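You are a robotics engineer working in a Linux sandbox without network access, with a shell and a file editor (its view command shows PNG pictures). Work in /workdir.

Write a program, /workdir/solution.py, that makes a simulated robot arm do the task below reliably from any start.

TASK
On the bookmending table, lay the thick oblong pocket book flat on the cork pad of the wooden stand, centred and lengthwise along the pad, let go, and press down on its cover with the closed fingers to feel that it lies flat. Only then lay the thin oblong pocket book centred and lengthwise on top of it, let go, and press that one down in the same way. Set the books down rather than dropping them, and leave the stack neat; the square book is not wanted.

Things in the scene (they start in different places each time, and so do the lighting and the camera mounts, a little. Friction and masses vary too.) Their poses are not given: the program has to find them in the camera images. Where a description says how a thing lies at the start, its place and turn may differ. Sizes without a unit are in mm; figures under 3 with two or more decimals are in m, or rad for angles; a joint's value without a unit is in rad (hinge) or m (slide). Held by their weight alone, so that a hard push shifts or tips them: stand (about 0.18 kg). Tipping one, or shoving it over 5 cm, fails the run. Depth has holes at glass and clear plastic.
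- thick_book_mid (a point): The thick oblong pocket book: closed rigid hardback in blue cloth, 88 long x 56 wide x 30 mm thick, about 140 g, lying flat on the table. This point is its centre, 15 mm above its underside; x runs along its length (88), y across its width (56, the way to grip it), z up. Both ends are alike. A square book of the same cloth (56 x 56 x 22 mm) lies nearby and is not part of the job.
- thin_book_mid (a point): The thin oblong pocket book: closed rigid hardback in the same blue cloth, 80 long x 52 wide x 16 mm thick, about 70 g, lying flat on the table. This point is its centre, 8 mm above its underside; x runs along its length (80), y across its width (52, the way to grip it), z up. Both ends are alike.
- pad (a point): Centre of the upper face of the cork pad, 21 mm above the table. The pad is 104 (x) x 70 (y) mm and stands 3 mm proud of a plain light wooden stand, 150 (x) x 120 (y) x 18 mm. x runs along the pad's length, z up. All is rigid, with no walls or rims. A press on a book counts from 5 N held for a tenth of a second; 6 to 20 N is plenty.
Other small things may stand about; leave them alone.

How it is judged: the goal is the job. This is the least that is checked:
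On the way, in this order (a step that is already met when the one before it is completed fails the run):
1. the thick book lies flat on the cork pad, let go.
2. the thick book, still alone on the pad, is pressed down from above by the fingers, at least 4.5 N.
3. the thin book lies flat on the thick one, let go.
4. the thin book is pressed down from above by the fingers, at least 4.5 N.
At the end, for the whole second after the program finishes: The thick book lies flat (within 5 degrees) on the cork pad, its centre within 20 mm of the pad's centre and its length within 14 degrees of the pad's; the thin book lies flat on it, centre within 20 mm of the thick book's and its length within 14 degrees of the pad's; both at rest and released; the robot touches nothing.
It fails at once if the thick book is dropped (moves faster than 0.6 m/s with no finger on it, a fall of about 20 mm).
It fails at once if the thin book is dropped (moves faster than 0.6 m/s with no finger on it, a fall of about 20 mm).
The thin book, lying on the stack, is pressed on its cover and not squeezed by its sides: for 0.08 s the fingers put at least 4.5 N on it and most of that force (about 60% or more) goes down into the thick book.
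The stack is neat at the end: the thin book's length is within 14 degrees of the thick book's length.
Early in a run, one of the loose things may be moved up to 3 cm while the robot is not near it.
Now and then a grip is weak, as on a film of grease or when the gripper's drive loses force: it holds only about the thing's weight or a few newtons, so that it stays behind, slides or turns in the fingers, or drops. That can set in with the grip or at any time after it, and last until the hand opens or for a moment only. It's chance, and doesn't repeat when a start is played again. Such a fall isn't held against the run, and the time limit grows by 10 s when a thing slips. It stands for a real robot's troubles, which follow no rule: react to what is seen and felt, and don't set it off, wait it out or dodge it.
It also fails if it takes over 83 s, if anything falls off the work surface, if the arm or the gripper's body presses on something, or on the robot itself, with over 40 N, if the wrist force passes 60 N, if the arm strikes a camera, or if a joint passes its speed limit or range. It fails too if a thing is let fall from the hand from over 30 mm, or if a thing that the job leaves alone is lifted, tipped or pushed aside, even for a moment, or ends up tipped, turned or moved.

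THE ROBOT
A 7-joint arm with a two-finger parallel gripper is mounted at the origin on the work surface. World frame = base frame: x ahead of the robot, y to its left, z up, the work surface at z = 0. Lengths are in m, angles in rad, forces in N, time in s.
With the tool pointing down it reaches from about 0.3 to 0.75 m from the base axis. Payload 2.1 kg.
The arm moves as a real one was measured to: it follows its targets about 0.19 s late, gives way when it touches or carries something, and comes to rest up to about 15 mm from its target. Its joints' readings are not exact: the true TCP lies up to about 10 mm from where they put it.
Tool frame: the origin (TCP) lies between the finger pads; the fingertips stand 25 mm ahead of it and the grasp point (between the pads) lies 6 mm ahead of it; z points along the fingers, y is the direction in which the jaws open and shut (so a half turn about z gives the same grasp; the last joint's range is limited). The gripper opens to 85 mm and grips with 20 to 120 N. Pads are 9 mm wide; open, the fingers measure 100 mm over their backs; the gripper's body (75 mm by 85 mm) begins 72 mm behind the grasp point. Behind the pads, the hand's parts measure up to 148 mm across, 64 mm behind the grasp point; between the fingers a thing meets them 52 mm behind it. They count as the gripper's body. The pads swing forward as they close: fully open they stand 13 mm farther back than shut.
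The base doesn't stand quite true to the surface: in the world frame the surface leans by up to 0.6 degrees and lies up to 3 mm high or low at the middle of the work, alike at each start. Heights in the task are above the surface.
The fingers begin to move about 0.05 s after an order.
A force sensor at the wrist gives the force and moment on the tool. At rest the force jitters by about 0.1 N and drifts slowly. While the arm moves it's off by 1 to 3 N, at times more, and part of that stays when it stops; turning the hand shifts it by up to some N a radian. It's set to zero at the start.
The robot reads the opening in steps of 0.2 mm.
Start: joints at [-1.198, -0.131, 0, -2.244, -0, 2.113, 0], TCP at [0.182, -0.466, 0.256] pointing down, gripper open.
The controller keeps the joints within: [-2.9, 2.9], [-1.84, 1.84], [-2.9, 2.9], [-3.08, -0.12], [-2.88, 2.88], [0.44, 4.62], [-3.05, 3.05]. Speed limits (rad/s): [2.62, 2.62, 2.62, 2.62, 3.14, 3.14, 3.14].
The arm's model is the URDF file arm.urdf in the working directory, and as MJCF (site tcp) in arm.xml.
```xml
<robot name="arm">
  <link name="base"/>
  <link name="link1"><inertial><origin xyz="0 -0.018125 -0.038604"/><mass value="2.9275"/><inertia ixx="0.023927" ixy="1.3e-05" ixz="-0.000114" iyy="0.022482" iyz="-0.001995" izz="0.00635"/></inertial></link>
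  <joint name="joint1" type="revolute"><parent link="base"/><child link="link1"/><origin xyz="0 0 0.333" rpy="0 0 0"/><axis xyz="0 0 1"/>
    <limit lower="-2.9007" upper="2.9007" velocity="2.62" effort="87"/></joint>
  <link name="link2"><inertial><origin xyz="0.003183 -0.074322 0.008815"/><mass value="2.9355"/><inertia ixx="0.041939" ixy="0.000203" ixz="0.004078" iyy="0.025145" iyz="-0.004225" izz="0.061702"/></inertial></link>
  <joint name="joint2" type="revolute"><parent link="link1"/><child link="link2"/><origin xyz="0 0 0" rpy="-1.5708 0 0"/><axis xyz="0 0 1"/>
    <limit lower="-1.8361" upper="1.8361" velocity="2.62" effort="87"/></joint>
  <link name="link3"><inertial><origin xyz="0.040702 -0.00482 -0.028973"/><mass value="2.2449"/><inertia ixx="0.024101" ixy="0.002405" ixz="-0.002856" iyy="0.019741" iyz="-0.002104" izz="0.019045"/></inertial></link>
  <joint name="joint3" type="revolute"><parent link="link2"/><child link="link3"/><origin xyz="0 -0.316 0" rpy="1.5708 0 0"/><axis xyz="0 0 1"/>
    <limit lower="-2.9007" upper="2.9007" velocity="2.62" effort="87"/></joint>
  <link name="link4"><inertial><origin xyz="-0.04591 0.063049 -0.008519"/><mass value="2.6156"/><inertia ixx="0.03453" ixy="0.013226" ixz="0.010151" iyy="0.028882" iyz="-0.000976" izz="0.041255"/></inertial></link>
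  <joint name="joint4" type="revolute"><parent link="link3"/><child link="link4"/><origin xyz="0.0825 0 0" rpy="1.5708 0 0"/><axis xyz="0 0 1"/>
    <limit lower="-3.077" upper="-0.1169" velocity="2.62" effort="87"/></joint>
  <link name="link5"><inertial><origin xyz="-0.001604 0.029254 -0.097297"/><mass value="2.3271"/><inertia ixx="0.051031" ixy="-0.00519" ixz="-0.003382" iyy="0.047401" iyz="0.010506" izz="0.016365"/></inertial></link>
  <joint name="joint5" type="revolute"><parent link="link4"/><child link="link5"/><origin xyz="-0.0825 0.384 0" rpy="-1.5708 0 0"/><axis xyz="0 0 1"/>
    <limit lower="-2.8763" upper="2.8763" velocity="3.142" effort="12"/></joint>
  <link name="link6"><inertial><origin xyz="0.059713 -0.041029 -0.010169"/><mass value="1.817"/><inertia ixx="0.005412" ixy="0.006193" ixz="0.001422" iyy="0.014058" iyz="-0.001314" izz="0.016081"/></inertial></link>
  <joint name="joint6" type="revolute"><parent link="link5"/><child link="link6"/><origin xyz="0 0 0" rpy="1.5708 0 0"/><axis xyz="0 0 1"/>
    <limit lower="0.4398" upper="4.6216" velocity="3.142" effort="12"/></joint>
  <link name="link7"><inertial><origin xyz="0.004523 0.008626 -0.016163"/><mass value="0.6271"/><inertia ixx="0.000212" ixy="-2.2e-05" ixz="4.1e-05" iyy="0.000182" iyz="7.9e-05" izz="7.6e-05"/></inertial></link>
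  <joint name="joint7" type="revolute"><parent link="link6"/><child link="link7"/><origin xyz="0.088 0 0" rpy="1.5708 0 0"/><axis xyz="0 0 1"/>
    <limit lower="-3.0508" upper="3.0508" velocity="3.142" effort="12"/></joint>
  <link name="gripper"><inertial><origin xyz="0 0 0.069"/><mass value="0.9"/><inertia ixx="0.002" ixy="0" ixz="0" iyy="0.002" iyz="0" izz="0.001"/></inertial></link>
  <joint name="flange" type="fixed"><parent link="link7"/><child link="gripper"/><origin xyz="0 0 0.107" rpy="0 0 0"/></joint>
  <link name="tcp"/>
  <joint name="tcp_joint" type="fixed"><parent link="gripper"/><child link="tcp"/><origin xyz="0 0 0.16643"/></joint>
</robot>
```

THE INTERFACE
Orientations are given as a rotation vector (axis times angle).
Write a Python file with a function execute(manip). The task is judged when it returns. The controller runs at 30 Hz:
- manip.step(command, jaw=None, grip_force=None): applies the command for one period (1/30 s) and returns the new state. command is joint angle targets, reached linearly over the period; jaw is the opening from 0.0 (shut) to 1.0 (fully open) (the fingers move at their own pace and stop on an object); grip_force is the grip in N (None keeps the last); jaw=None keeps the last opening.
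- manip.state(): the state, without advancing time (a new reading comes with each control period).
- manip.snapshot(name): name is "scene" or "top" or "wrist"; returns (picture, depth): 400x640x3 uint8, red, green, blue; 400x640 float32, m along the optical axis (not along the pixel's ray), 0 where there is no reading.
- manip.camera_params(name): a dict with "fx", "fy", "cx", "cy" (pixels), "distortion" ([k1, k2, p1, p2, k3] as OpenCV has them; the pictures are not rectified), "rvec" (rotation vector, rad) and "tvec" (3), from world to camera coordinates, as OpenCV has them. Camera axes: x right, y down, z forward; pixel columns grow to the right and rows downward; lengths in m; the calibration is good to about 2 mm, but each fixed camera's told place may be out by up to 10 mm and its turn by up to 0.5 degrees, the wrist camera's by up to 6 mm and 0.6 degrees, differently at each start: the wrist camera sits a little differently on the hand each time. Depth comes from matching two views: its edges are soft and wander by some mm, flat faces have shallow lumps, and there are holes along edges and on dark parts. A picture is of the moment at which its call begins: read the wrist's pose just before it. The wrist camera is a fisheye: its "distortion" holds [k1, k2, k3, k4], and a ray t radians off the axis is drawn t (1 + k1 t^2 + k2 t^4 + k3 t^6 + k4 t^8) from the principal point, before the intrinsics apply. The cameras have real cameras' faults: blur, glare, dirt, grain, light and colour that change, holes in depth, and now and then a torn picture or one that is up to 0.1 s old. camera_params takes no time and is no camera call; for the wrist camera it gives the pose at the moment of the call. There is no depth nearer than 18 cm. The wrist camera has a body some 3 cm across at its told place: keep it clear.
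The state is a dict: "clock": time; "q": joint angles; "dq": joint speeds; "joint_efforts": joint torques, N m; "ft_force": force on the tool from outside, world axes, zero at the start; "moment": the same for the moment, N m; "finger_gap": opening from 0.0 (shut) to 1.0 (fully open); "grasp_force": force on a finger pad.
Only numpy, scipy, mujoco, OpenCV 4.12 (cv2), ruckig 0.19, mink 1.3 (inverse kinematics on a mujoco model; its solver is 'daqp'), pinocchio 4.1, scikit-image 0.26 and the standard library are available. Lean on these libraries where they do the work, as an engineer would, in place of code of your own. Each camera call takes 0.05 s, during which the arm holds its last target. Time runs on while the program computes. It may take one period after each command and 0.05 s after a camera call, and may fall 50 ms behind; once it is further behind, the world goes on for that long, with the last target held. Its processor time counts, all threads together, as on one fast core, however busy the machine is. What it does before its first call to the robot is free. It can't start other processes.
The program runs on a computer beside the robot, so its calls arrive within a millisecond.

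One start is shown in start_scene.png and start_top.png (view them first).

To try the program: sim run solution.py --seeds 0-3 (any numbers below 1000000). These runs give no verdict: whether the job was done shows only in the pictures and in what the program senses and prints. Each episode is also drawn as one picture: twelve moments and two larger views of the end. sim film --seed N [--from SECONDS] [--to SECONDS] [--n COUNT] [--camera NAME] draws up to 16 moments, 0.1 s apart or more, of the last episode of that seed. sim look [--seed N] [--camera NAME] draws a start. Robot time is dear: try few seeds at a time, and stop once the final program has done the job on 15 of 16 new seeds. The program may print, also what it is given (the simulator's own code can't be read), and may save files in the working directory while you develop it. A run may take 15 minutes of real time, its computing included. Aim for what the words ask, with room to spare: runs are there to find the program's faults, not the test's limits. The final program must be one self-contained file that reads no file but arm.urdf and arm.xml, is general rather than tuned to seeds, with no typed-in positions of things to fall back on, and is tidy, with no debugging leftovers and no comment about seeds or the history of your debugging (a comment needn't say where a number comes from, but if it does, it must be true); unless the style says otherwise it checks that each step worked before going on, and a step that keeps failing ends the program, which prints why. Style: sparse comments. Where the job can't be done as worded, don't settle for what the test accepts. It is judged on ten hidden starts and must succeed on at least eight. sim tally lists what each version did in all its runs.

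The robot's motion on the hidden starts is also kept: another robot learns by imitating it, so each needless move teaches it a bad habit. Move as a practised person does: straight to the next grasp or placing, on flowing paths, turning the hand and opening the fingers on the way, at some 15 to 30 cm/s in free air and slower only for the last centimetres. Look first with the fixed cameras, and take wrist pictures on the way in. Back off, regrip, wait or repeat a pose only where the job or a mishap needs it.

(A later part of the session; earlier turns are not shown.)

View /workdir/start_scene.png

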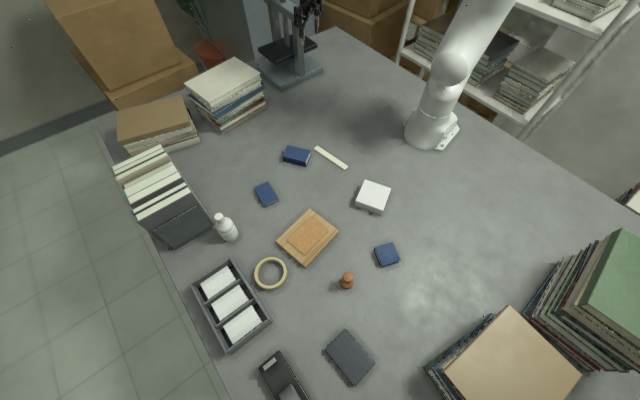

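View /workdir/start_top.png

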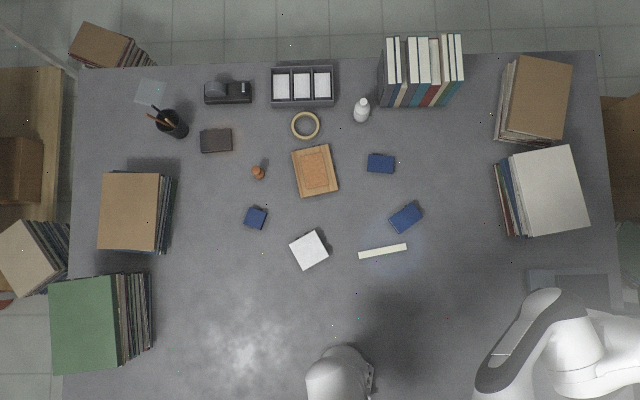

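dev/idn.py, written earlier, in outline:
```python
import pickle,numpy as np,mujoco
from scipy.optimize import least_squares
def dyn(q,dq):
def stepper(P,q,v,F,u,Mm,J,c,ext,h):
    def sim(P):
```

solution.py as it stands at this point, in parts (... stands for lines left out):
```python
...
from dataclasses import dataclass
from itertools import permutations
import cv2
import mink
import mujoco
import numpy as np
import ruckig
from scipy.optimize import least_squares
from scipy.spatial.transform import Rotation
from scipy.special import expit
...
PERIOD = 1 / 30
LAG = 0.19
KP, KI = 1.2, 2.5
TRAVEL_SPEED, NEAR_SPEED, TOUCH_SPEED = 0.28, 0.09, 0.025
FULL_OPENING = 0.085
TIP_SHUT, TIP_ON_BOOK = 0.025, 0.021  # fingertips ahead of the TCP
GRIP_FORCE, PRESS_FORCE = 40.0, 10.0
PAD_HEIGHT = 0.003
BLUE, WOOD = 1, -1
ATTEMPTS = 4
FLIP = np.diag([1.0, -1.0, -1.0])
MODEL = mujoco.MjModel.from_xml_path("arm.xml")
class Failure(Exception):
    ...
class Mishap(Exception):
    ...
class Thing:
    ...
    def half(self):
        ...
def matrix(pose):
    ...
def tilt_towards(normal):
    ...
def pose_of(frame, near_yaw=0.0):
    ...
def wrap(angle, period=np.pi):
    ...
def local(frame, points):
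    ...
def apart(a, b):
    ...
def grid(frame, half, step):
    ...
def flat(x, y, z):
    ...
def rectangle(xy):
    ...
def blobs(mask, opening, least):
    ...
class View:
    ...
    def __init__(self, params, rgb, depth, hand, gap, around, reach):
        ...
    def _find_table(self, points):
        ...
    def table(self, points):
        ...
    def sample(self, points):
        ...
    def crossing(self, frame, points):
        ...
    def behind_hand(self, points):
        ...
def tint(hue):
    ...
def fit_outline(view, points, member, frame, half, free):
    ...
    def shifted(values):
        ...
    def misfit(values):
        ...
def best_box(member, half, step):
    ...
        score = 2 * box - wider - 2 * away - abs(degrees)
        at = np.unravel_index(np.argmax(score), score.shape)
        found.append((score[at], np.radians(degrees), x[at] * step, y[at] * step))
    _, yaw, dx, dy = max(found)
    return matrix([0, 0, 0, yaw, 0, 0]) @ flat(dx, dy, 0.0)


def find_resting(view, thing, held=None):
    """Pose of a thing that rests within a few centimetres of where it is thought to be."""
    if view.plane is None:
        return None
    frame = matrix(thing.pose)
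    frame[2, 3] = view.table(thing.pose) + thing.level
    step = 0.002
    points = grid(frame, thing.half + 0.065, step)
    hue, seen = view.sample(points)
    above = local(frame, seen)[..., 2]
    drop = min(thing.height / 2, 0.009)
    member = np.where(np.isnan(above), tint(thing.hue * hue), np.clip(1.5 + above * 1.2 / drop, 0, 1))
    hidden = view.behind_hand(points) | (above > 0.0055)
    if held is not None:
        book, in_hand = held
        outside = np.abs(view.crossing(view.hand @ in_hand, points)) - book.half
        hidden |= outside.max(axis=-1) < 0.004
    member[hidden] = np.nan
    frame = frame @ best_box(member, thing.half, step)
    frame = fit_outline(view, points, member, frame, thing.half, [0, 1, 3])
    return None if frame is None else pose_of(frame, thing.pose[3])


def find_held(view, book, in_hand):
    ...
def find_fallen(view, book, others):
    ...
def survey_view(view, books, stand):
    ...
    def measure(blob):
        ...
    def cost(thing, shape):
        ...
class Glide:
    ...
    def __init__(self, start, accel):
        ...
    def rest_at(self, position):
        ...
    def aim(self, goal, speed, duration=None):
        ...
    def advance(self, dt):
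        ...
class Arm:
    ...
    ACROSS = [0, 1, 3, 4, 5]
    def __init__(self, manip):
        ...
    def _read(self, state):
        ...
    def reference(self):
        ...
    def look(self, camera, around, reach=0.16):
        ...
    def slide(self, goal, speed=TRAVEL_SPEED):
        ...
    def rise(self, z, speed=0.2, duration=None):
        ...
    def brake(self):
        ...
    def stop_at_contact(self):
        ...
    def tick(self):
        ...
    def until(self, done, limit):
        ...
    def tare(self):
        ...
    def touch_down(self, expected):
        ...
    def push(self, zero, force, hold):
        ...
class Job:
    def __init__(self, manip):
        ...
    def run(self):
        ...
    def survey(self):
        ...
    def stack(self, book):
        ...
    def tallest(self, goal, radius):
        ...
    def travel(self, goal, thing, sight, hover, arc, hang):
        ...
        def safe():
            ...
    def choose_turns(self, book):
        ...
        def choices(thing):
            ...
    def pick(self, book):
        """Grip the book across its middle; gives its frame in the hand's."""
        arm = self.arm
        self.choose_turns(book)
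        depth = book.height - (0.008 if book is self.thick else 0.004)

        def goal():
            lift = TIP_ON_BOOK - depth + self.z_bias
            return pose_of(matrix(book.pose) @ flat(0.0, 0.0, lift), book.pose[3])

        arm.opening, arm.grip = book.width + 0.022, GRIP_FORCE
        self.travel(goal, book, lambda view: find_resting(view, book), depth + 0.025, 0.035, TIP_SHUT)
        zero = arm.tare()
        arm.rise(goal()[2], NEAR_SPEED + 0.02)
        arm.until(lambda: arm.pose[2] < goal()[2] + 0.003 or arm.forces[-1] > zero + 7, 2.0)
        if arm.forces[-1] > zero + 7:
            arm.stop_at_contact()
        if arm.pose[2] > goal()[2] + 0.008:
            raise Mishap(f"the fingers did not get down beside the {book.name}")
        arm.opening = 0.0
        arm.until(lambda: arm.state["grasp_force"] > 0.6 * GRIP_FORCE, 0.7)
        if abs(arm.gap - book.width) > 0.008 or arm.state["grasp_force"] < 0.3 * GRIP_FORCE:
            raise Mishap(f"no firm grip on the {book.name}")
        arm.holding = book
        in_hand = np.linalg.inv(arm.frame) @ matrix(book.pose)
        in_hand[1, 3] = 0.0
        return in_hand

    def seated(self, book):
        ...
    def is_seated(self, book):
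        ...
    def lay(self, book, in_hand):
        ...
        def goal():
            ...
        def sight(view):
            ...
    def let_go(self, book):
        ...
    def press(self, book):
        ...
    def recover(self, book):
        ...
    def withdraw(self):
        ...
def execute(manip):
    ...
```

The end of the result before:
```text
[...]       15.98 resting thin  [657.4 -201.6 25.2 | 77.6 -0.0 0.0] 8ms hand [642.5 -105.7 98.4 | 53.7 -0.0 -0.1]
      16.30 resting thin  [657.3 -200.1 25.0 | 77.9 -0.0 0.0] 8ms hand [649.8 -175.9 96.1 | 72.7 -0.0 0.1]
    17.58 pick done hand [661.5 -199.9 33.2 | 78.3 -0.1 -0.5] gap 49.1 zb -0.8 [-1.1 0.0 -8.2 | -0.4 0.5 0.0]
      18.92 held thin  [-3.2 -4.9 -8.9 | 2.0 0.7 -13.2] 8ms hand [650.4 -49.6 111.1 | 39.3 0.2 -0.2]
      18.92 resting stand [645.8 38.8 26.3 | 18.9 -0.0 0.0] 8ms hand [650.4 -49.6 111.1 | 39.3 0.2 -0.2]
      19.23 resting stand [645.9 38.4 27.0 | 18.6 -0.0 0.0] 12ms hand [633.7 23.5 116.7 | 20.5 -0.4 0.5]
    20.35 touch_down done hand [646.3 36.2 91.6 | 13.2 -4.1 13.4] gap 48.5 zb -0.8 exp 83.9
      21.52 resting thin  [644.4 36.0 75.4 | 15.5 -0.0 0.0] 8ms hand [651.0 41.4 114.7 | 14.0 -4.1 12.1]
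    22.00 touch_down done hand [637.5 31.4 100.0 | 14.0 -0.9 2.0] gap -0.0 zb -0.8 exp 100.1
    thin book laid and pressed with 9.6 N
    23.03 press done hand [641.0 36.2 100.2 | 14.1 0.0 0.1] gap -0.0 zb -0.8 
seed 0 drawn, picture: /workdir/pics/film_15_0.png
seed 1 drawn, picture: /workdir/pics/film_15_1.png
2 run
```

```bash
cd /workdir; cat > dev/lg.py <<'E'
import pickle,sys,numpy as np
np.set_printoptions(precision=1,suppress=True,linewidth=200,floatmode='fixed')
L,P=pickle.load(open(f'dev/run{sys.argv[1]}.pkl','rb'));a,b=map(float,sys.argv[2:4]);n=int(sys.argv[4]) if len(sys.argv)>4 else 2
S=np.array([1e3]*3+[57.3]*3)
for l in [l for l in L if a<=l['clock']<=b][::n]: print('%.2f'%l['clock'],(l['ref']*S)[:4],l['act']*S,l['ft_force'],'gap %.1f gf %.1f lean %.1f'%(l['finger_gap']*85,l['grasp_force'],l['lean']*1e3))
E
python3 dev/lg.py 0 10.6 11.8; echo; python3 dev/lg.py 1 4.2 6
cat > dev/pv.py <<'E'
import pickle,sys,numpy as np,cv2;sys.path.insert(0,'.')
from solution import *
def load(s):
    L,P=pickle.load(open(f'dev/run{s}.pkl','rb'));o=[]
    for n,v,t,a in P:
        V=View.__new__(View);V.__dict__.update(v);o.append((n,V,Thing(**t),[(Thing(**x[0]),x[1]) if isinstance(x,tuple) else x for x in a]))
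    return o
def outline(v,F,half,im,col,sc,o):
    u=np.linspace(-1,1,15);e=np.ones(15);xy=np.vstack([np.c_[u,e],np.c_[u,-e],np.c_[e,u],np.c_[-e,u]])*half
    p=np.c_[xy,0*xy[:,0]]@F[:3,:3].T+F[:3,3];c=(p-v.eye)@v.turn.T
    px=cv2.fisheye.projectPoints(c[None],np.zeros(3),np.zeros(3),np.array([[v.focal[0],0,v.middle[0]],[0,v.focal[1],v.middle[1]],[0,0,1]]),v.k)[0][0]
    for q in px: cv2.circle(im,tuple(int(a) for a in (q+.5-o)*sc),1,col,-1)
if __name__=='__main__':
  ims=[]
  for s in sys.argv[2:]:
    for n,v,t,a in load(s):
        if not v.fisheye or (sys.argv[1]!='all' and sys.argv[1] not in n+t.name):continue
        o=np.array([230,110]);im=cv2.resize(v.rgb[110:290,230:410,::-1],None,fx=2.2,fy=2.2,interpolation=cv2.INTER_CUBIC)
        if n=='find_held':
            r=find_held(v,t,*a);outline(v,v.hand@a[0],t.half,im,(0,0,255),2.2,o)
            if r is not None:outline(v,v.hand@r,t.half,im,(0,255,0),2.2,o)
        elif n=='find_resting':
            r=find_resting(v,t,*a)
            if r is not None:outline(v,matrix(r),t.half,im,(0,255,0),2.2,o)
        cv2.putText(im,f'{s} {n[5:]} {t.name}',(5,15),0,.5,(0,255,255));ims.append(im)
  while len(ims)%5:ims.append(ims[0]*0)
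  cv2.imwrite('dev/d.png',np.vstack([np.hstack(ims[i:i+5]) for i in range(0,len(ims),5)]))
E
python3 dev/pv.py all 1
```

View /workdir/dev/d.png

View /workdir/pics/film_15_0.png

```text
10.62 [556.3 246.2  69.9 -81.9] [551.6 245.8  71.6 -83.4  -0.5   0.9] [ 0.5 -0.7 -0.5] gap 74.1 gf 0.0 lean 0.0
10.68 [556.3 246.2  69.5 -81.9] [555.2 239.8  66.3 -83.6  -0.5   1.0] [ 1.2 -1.1  0.0] gap 74.1 gf 0.0 lean 0.0
10.75 [556.3 246.2  67.0 -81.9] [558.2 237.4  63.5 -83.3  -0.4   0.8] [ 0.3 -1.7 -0.7] gap 74.1 gf 0.0 lean 0.0
10.82 [556.3 246.2  61.7 -81.9] [559.3 238.9  63.4 -82.7  -0.3   0.5] [-0.2 -1.7 -0.2] gap 74.1 gf 0.0 lean 0.0
10.88 [556.3 246.2  54.7 -81.9] [559.0 243.1  64.4 -82.2  -0.2   0.3] [ 0.3 -0.4  0.5] gap 74.1 gf 0.0 lean 0.0
10.95 [556.3 246.2  47.4 -81.9] [557.5 248.0  65.0 -81.7  -0.2   0.2] [0.8 0.2 0.1] gap 74.1 gf 0.0 lean 0.0
11.02 [556.3 246.2  40.6 -81.9] [555.7 251.3  64.4 -81.4  -0.2   0.3] [0.0 0.9 0.6] gap 74.1 gf 0.0 lean 0.0
11.08 [556.3 246.2  35.6 -81.9] [554.9 251.7  61.8 -81.4  -0.2   0.3] [-0.2  0.3  0.4] gap 74.1 gf 0.0 lean 0.0
11.15 [556.3 246.2  33.4 -81.9] [555.1 249.5  55.9 -81.6  -0.2   0.2] [-0.8  0.7  0.6] gap 74.1 gf 0.0 lean 0.0
11.22 [556.3 246.2  32.9 -81.9] [556.0 245.8  46.9 -82.0  -0.2   0.1] [-1.0  0.7 -0.7] gap 74.1 gf 0.0 lean 0.0
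11.28 [556.3 246.2  32.9 -81.9] [556.4 242.3  36.3 -82.3  -0.2   0.2] [-0.1 -0.5 -0.3] gap 74.1 gf 0.0 lean 0.0
11.35 [556.3 246.2  32.9 -81.9] [555.7 240.4  27.1 -82.4  -0.3   0.4] [-0.2 -0.8 -1.2] gap 74.1 gf 0.0 lean 0.0
11.42 [556.3 246.2  32.9 -81.9] [557.7 240.7  27.0 -82.4  -0.2   0.0] [ 0.1 -2.3 -0.5] gap 68.1 gf 0.0 lean 0.0
11.48 [556.3 246.2  33.7 -81.9] [559.9 243.2  31.1 -82.3  -0.0  -0.4] [ 0.0 -0.3 -0.8] gap 67.9 gf 0.0 lean 0.0
11.55 [556.3 246.2  36.6 -81.9] [561.2 246.8  33.8 -82.0   0.1  -0.7] [0.4 0.4 0.5] gap 67.9 gf 0.0 lean 0.0
11.62 [556.3 246.2  42.8 -81.9] [560.7 249.4  34.6 -81.8   0.1  -0.8] [-0.3  0.4  0.6] gap 67.9 gf 0.0 lean 0.0
11.68 [556.3 246.2  52.5 -81.9] [558.9 250.0  34.2 -81.6   0.0  -0.5] [0.1 0.4 0.5] gap 67.9 gf 0.0 lean 0.0
11.75 [556.3 246.2  64.7 -81.9] [557.5 249.1  34.1 -81.7  -0.1  -0.2] [ 0.2 -0.5 -0.9] gap 67.9 gf 0.0 lean 0.0

4.20 [535.6 303.2  38.6 -93.7] [536.1 301.2  51.7 -94.3  -0.4   0.3] [-0.2 -0.5 -0.2] gap 78.0 gf 0.0 lean 0.0
4.27 [535.6 303.2  38.0 -93.7] [534.4 302.5  45.7 -94.1  -0.5   0.4] [ 0.1  0.2 -0.1] gap 78.0 gf 0.0 lean 0.0
4.33 [535.6 303.2  38.0 -93.7] [533.9 303.6  41.0 -94.0  -0.4   0.4] [-0.6  0.4 -0.1] gap 78.0 gf 0.0 lean 0.0
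4.40 [535.6 303.2  38.0 -93.7] [534.7 304.0  37.7 -94.0  -0.3   0.2] [-0.2  0.2  0.0] gap 78.0 gf 0.0 lean 0.0
4.47 [535.6 303.2  38.0 -93.7] [535.4 304.0  35.6 -94.0  -0.3   0.1] [-0.0  0.2 -0.8] gap 72.1 gf 0.0 lean 0.0
4.53 [535.6 303.2  38.0 -93.7] [535.8 303.6  34.9 -94.0  -0.2   0.1] [ 0.3  0.1 -0.4] gap 62.2 gf 0.0 lean 0.0
4.60 [535.6 303.2  38.0 -93.7] [536.5 303.5  35.7 -94.0  -0.2  -0.0] [ 1.0 -0.2 -0.2] gap 53.7 gf 43.0 lean 0.0
4.67 [535.6 303.2  38.2 -93.7] [537.4 303.9  36.9 -93.9  -0.1  -0.1] [ 0.3  0.0 -0.8] gap 53.5 gf 42.1 lean 0.0
4.73 [535.6 303.2  39.9 -93.7] [537.4 303.8  36.9 -93.9  -0.1  -0.1] [-0.2 -0.0 -1.5] gap 53.5 gf 42.2 lean 0.0
4.80 [535.6 303.2  44.3 -93.7] [537.4 303.8  36.9 -93.9  -0.1  -0.1] [-0.6  0.2  0.5] gap 53.5 gf 41.2 lean 0.0
4.87 [535.6 303.2  52.3 -93.7] [537.5 303.8  37.0 -93.9  -0.1  -0.1] [ 0.2  0.2 -1.1] gap 53.7 gf 32.7 lean 0.0
4.93 [535.6 303.2  63.2 -93.7] [537.5 304.0  37.3 -93.9  -0.1  -0.2] [-0.4  0.0 -2.0] gap 54.3 gf 23.6 lean 0.0
5.00 [535.6 303.0  75.5 -93.7] [538.3 304.4  39.1 -93.8  -0.0  -0.3] [-0.5 -0.4 -2.3] gap 54.3 gf 22.6 lean 0.0
5.07 [536.0 302.0  87.9 -93.2] [538.9 304.7  44.1 -93.8   0.0  -0.4] [-0.5 -0.1 -3.2] gap 54.3 gf 22.2 lean 0.0
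5.13 [537.1 299.1  98.9 -91.9] [538.9 304.7  53.3 -93.7  -0.0  -0.3] [ 0.6  0.3 -3.0] gap 54.3 gf 19.8 lean 0.0
5.20 [539.1 294.0 107.2 -89.6] [538.9 304.5  67.2 -93.3  -0.1  -0.2] [-0.4  0.7 -2.4] gap 54.3 gf 12.6 lean 0.0
5.27 [541.9 286.6 111.9 -86.3] [539.7 303.7  85.0 -92.4  -0.1  -0.2] [ 0.3  1.0 -1.6] gap 43.8 gf 0.0 lean 0.0
5.33 [545.4 277.1 113.8 -82.0] [541.5 301.5 103.5 -90.9   0.0  -0.4] [-1.2  0.5  0.8] gap 28.1 gf 0.0 lean 0.0
5.40 [548.6 266.6 114.1 -77.1] [544.2 296.7 118.7 -88.6   0.2  -0.7] [-0.5  0.6  1.9] gap 11.9 gf 0.0 lean 0.0
5.47 [550.1 256.4 114.3 -72.0] [546.9 288.6 126.7 -85.5   0.3  -0.9] [-0.3  1.3  3.1] gap 13.9 gf 0.0 lean 0.0
5.53 [550.0 247.5 115.8 -67.2] [548.4 277.0 125.9 -81.5   0.1  -0.7] [0.7 0.9 2.9] gap 23.8 gf 0.0 lean 0.0
5.60 [549.3 241.4 119.7 -62.9] [547.8 262.9 119.3 -77.0  -0.3   0.1] [ 0.1  1.2 -0.5] gap 33.7 gf 0.0 lean 0.0
5.67 [548.7 238.3 125.5 -59.6] [546.5 249.3 112.0 -72.2  -0.7   0.9] [ 0.3 -1.5 -1.5] gap 43.6 gf 0.0 lean 0.0
5.73 [548.0 238.4 131.6 -57.3] [547.2 239.6 108.2 -67.6  -0.8   1.2] [-0.9 -0.4 -1.6] gap 53.5 gf 0.0 lean 0.0
5.80 [547.3 241.5 136.6 -56.0] [550.7 235.4 109.8 -63.4  -0.6   0.8] [ 1.0 -1.2 -2.1] gap 63.6 gf 0.0 lean 0.0
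5.87 [546.6 246.8 139.3 -55.8] [553.5 235.9 116.5 -60.1  -0.3   0.2] [ 0.8 -0.4 -1.5] gap 73.5 gf 0.0 lean 0.0
5.93 [546.0 253.2 140.0 -56.5] [555.7 239.6 127.1 -57.7   0.1  -0.7] [ 1.1 -0.3 -0.6] gap 77.8 gf 0.0 lean 0.0
6.00 [545.3 259.6 140.0 -58.3] [554.7 244.3 138.5 -56.4   0.3  -1.1] [-0.2 -1.1  1.2] gap 78.0 gf 0.0 lean 0.0
```

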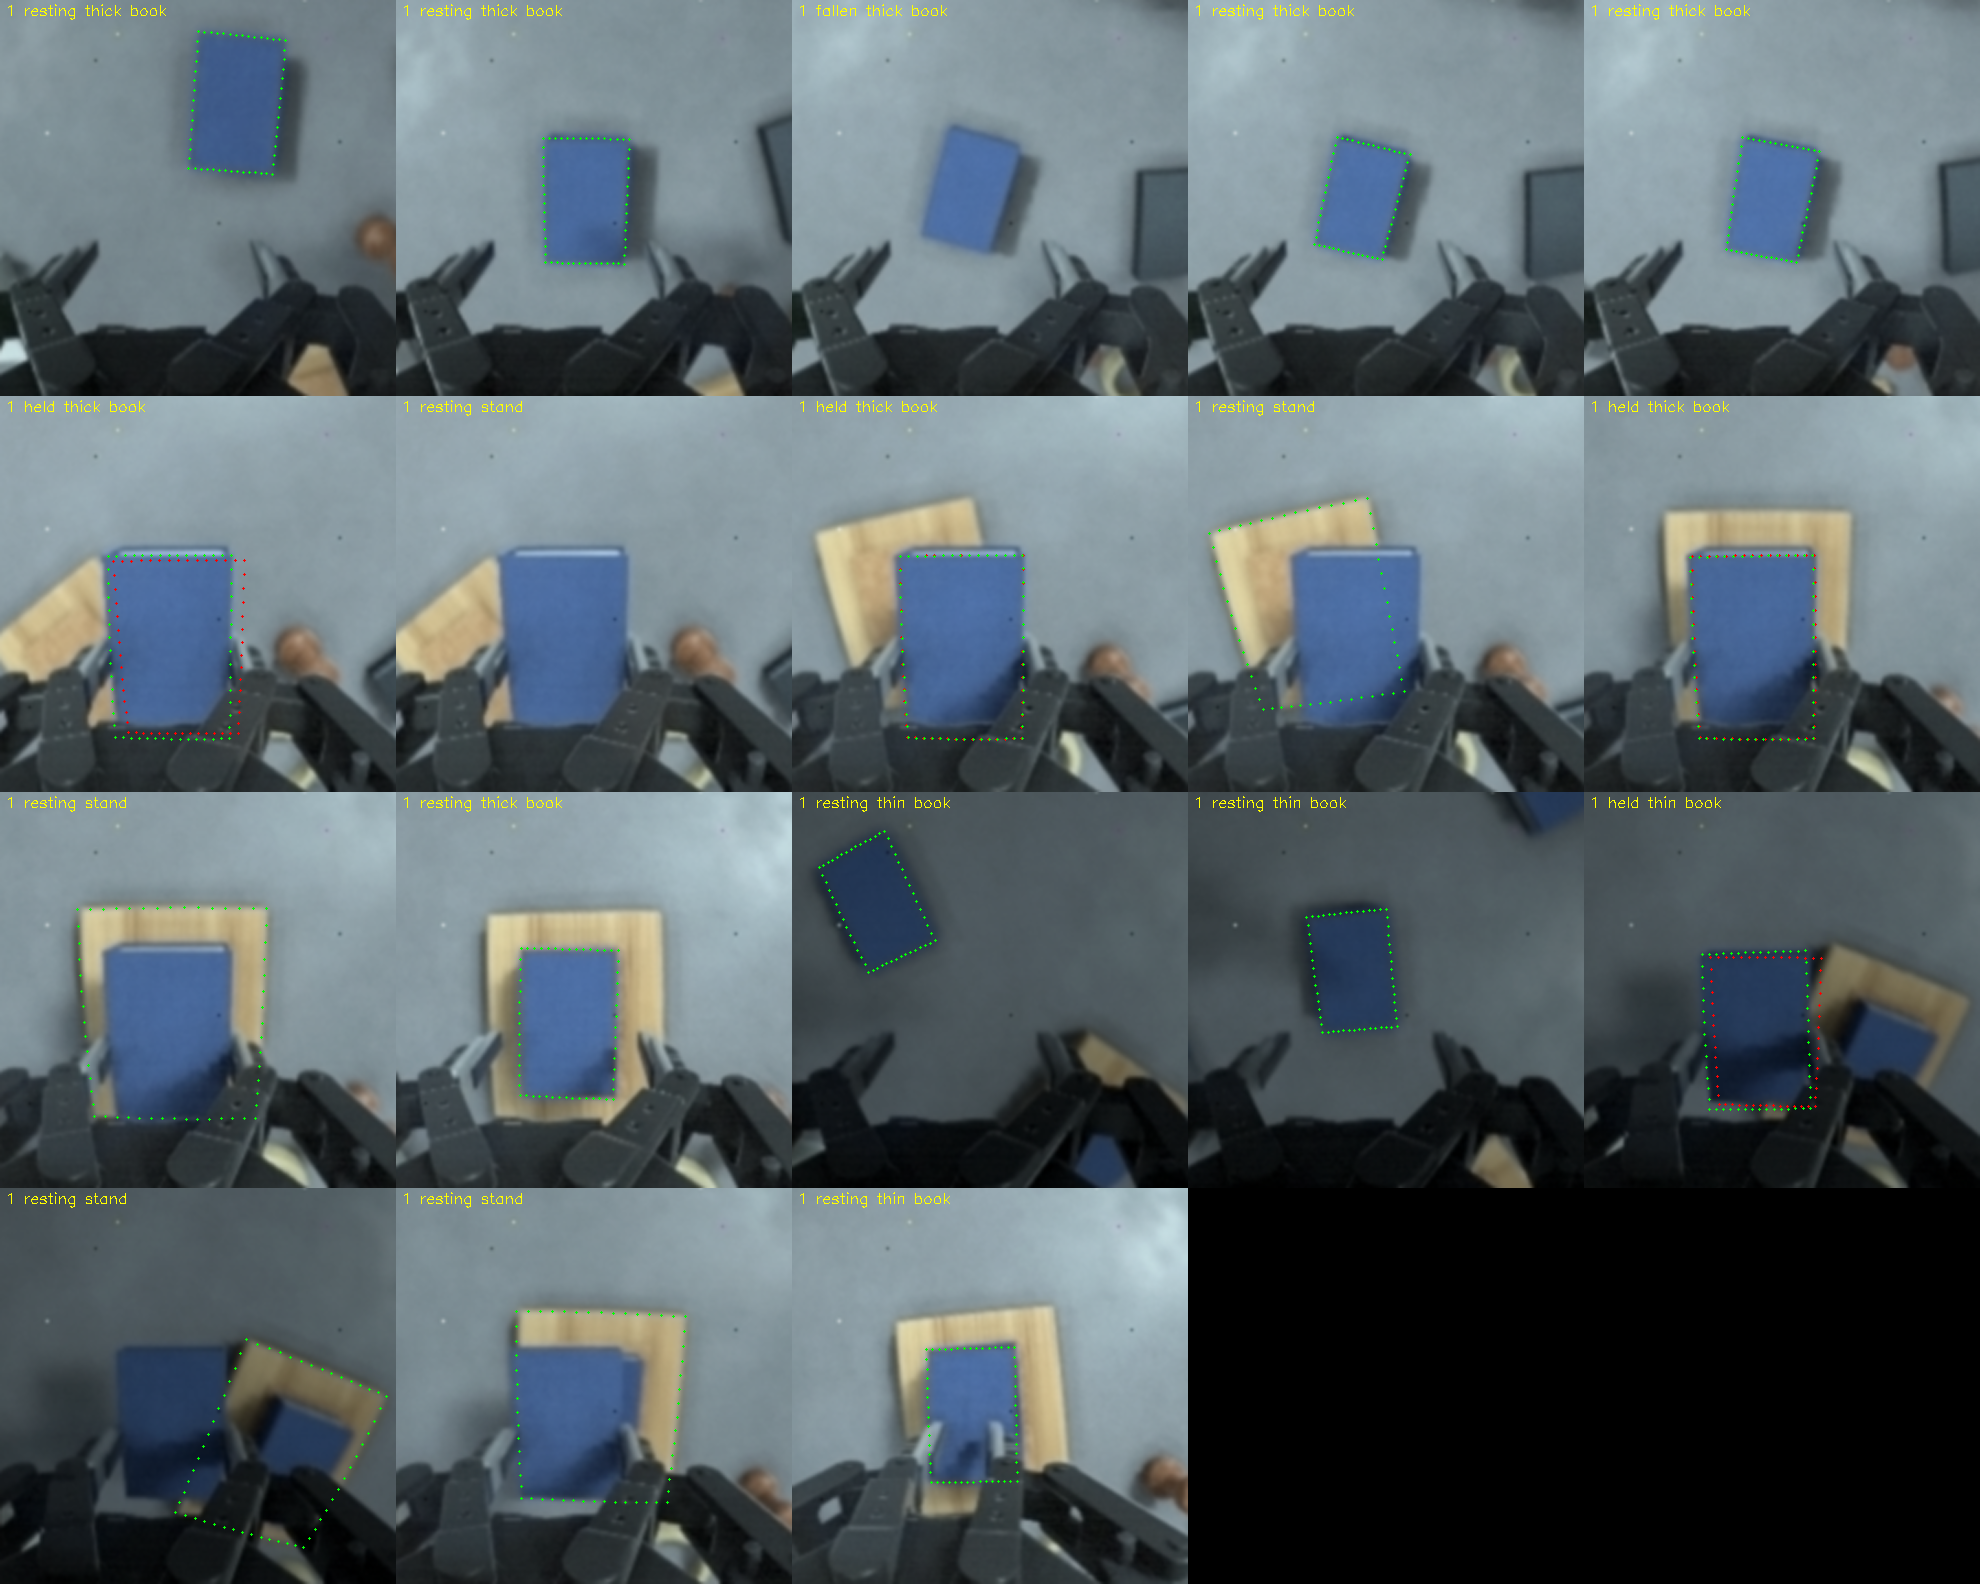

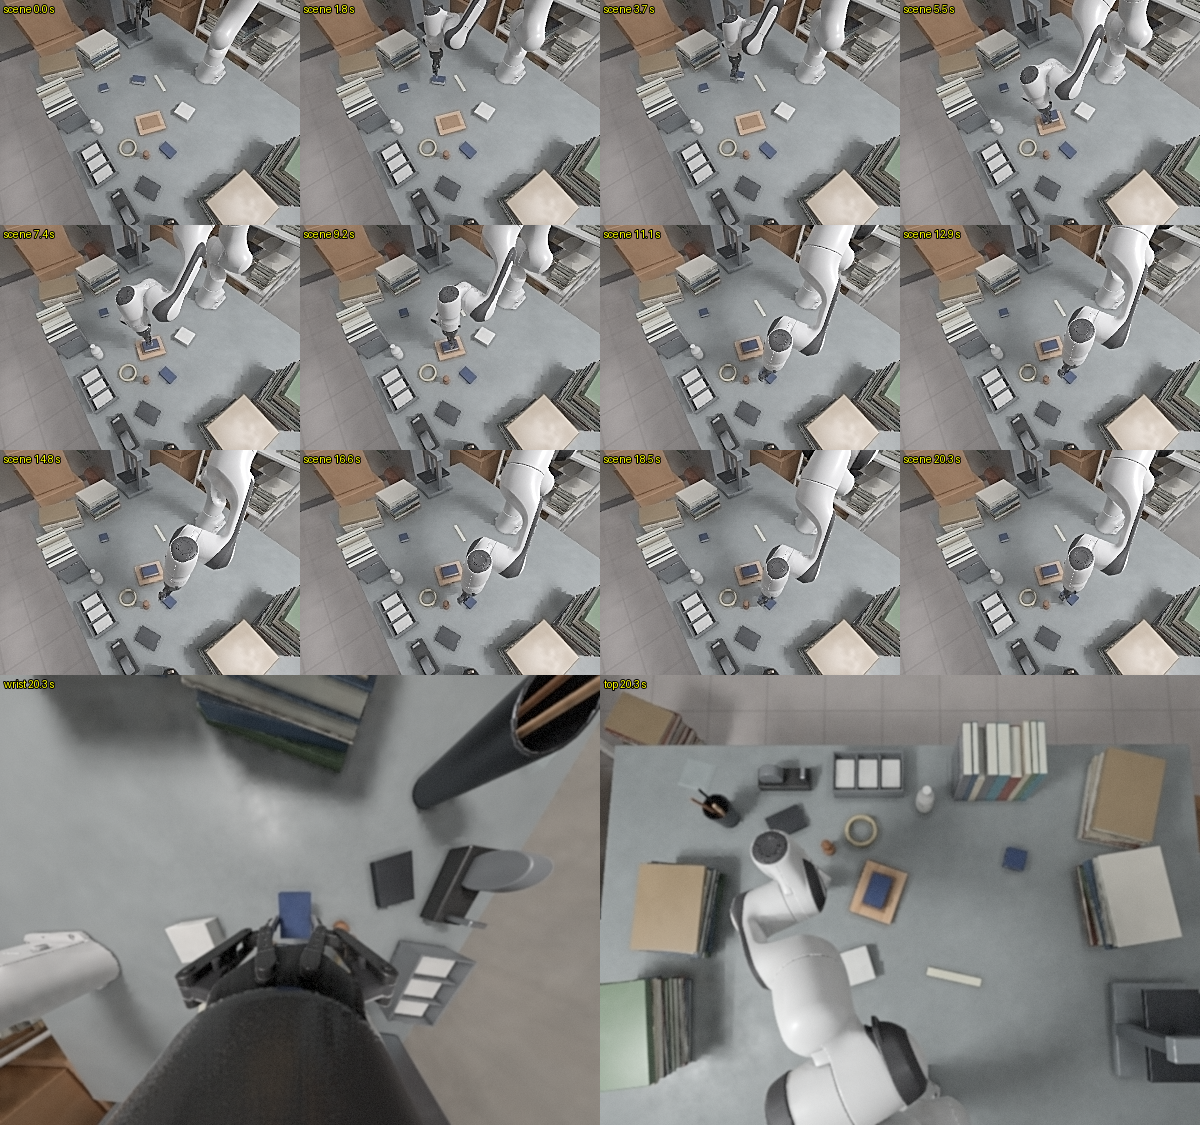

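```bash
cd /workdir; cat > dev/h.py <<'E'
import sys;sys.path.insert(0,'dev')
from pv import *
ims=[]
for s in sys.argv[1:]:
  for n,view,book,a in load(s):
    if n!='find_held':continue
    in_hand=a[0]
    frame = view.hand @ in_hand
    points = grid(frame, book.half + 0.02, 0.0005)
    hue, seen = view.sample(points)
    member=tint(hue);member[local(frame, seen)[..., 2] < -0.024] = 0
    member[view.crossing(view.hand, points)[..., 0] > 0.016] = np.nan
    A=cv2.applyColorMap(np.clip(np.nan_to_num(hue)*150+60,0,255).astype(np.uint8),cv2.COLORMAP_TURBO)
    B=np.dstack([np.nan_to_num(member,nan=.3)*255]*3).astype(np.uint8)
    ims.append(cv2.resize(np.vstack([A,B]),(390,600)))
cv2.imwrite('dev/d.png',np.hstack(ims[:6]))
E
python3 dev/h.py 0 1
cat > dev/idn2.py <<'E'
import sys;sys.path.insert(0,'dev')
from idn import *
def prep(log,t0,t1):
    log=[l for l in log if t0<=l['clock']<t1]
    t=np.array([l['clock'] for l in log]);Q=np.array([l['q'] for l in log]);U=np.array([l['cmd'] for l in log])
    tu=[t[0]-1/30];uu=[Q[0]]
    for i in range(len(t)):
        if i and t[i]-t[i-1]>.04: tu.append(t[i]-1/30);uu.append(U[i-1])
        tu.append(t[i]);uu.append(U[i])
    return log,t,Q,tu,np.array(uu),[dyn(l['q'],l['dq']) for l in log]
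S=[prep(pickle.load(open('dev/ex.pkl','rb'))[0],0,16.6),prep(pickle.load(open('dev/run0.pkl','rb'))[0],0,19),prep(pickle.load(open('dev/run1.pkl','rb'))[0],0,11.3)]
h=1/120
def sim1(P,log,t,Q,tu,uu,Dy):
    ts=np.arange(t[0],t[-1]+h,h);idx=np.clip(np.searchsorted(t,ts),0,len(t)-1)
    n=len(P);q=np.tile(Q[0],(n,1));v=np.zeros((n,7));F=v.copy();out=[]
    Us=np.stack([np.interp(ts[:,None]-P[None,:,32],tu,uu[:,j]) for j in range(7)],-1)
    for k in range(len(ts)):
        out.append(q);Mm,J,c=Dy[idx[k]];fz=log[idx[k]]['ft_force'][2];fz=fz if fz>4 else 0
        q,v,F=stepper(P,q,v,F,Us[k],Mm+np.diag([0.]*7),J,c,J[2]*fz,h)
    o=np.array(out)[np.round((t-t[0])/h).astype(int)]
    return (o-Q[:,None]).transpose(1,0,2).reshape(n,-1)
sim=lambda P:np.hstack([sim1(P,*s) for s in S])
P0=np.load('dev/P.npy');P0[25:32]=.001
f=lambda x:np.r_[sim((P0*np.exp(x))[None])[0],x*.02]
def jac(x):
    r=sim(P0*np.exp(np.vstack([x,x+1e-3*np.eye(33)])));return np.vstack([((r[1:]-r[0])/1e-3).T,np.eye(33)*.02])
print(f(np.zeros(33))[:-33].reshape(-1,7).std(0)*1e3)
r=least_squares(f,np.zeros(33),jac,max_nfev=20);P=P0*np.exp(r.x)
print(P[:7],P[7:14],P[14:18],P[18:25],P[25:32]*1e3,P[32],sep='\n');print(r.fun[:-33].reshape(-1,7).std(0)*1e3);np.save('dev/P2.npy',P)
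E
OMP_NUM_THREADS=1 python3 dev/idn2.py
```

View /workdir/dev/d.png

```text
[1.829 5.209 2.337 3.665 2.066 3.362 3.572]
[32.808 25.921 51.225 17.362 28.141 20.4    7.87 ]
[3.948 5.69  6.598 3.648 2.843 2.094 0.925]
[396.953  10.737  42.045   1.569]
[0.755 0.76  0.616 0.667 0.717 0.543 0.238]
[1.034 0.768 0.287 0.39  0.579 0.549 0.6  ]
0.06269797764486507
[1.436 4.669 1.958 2.754 1.479 2.714 1.391]
```

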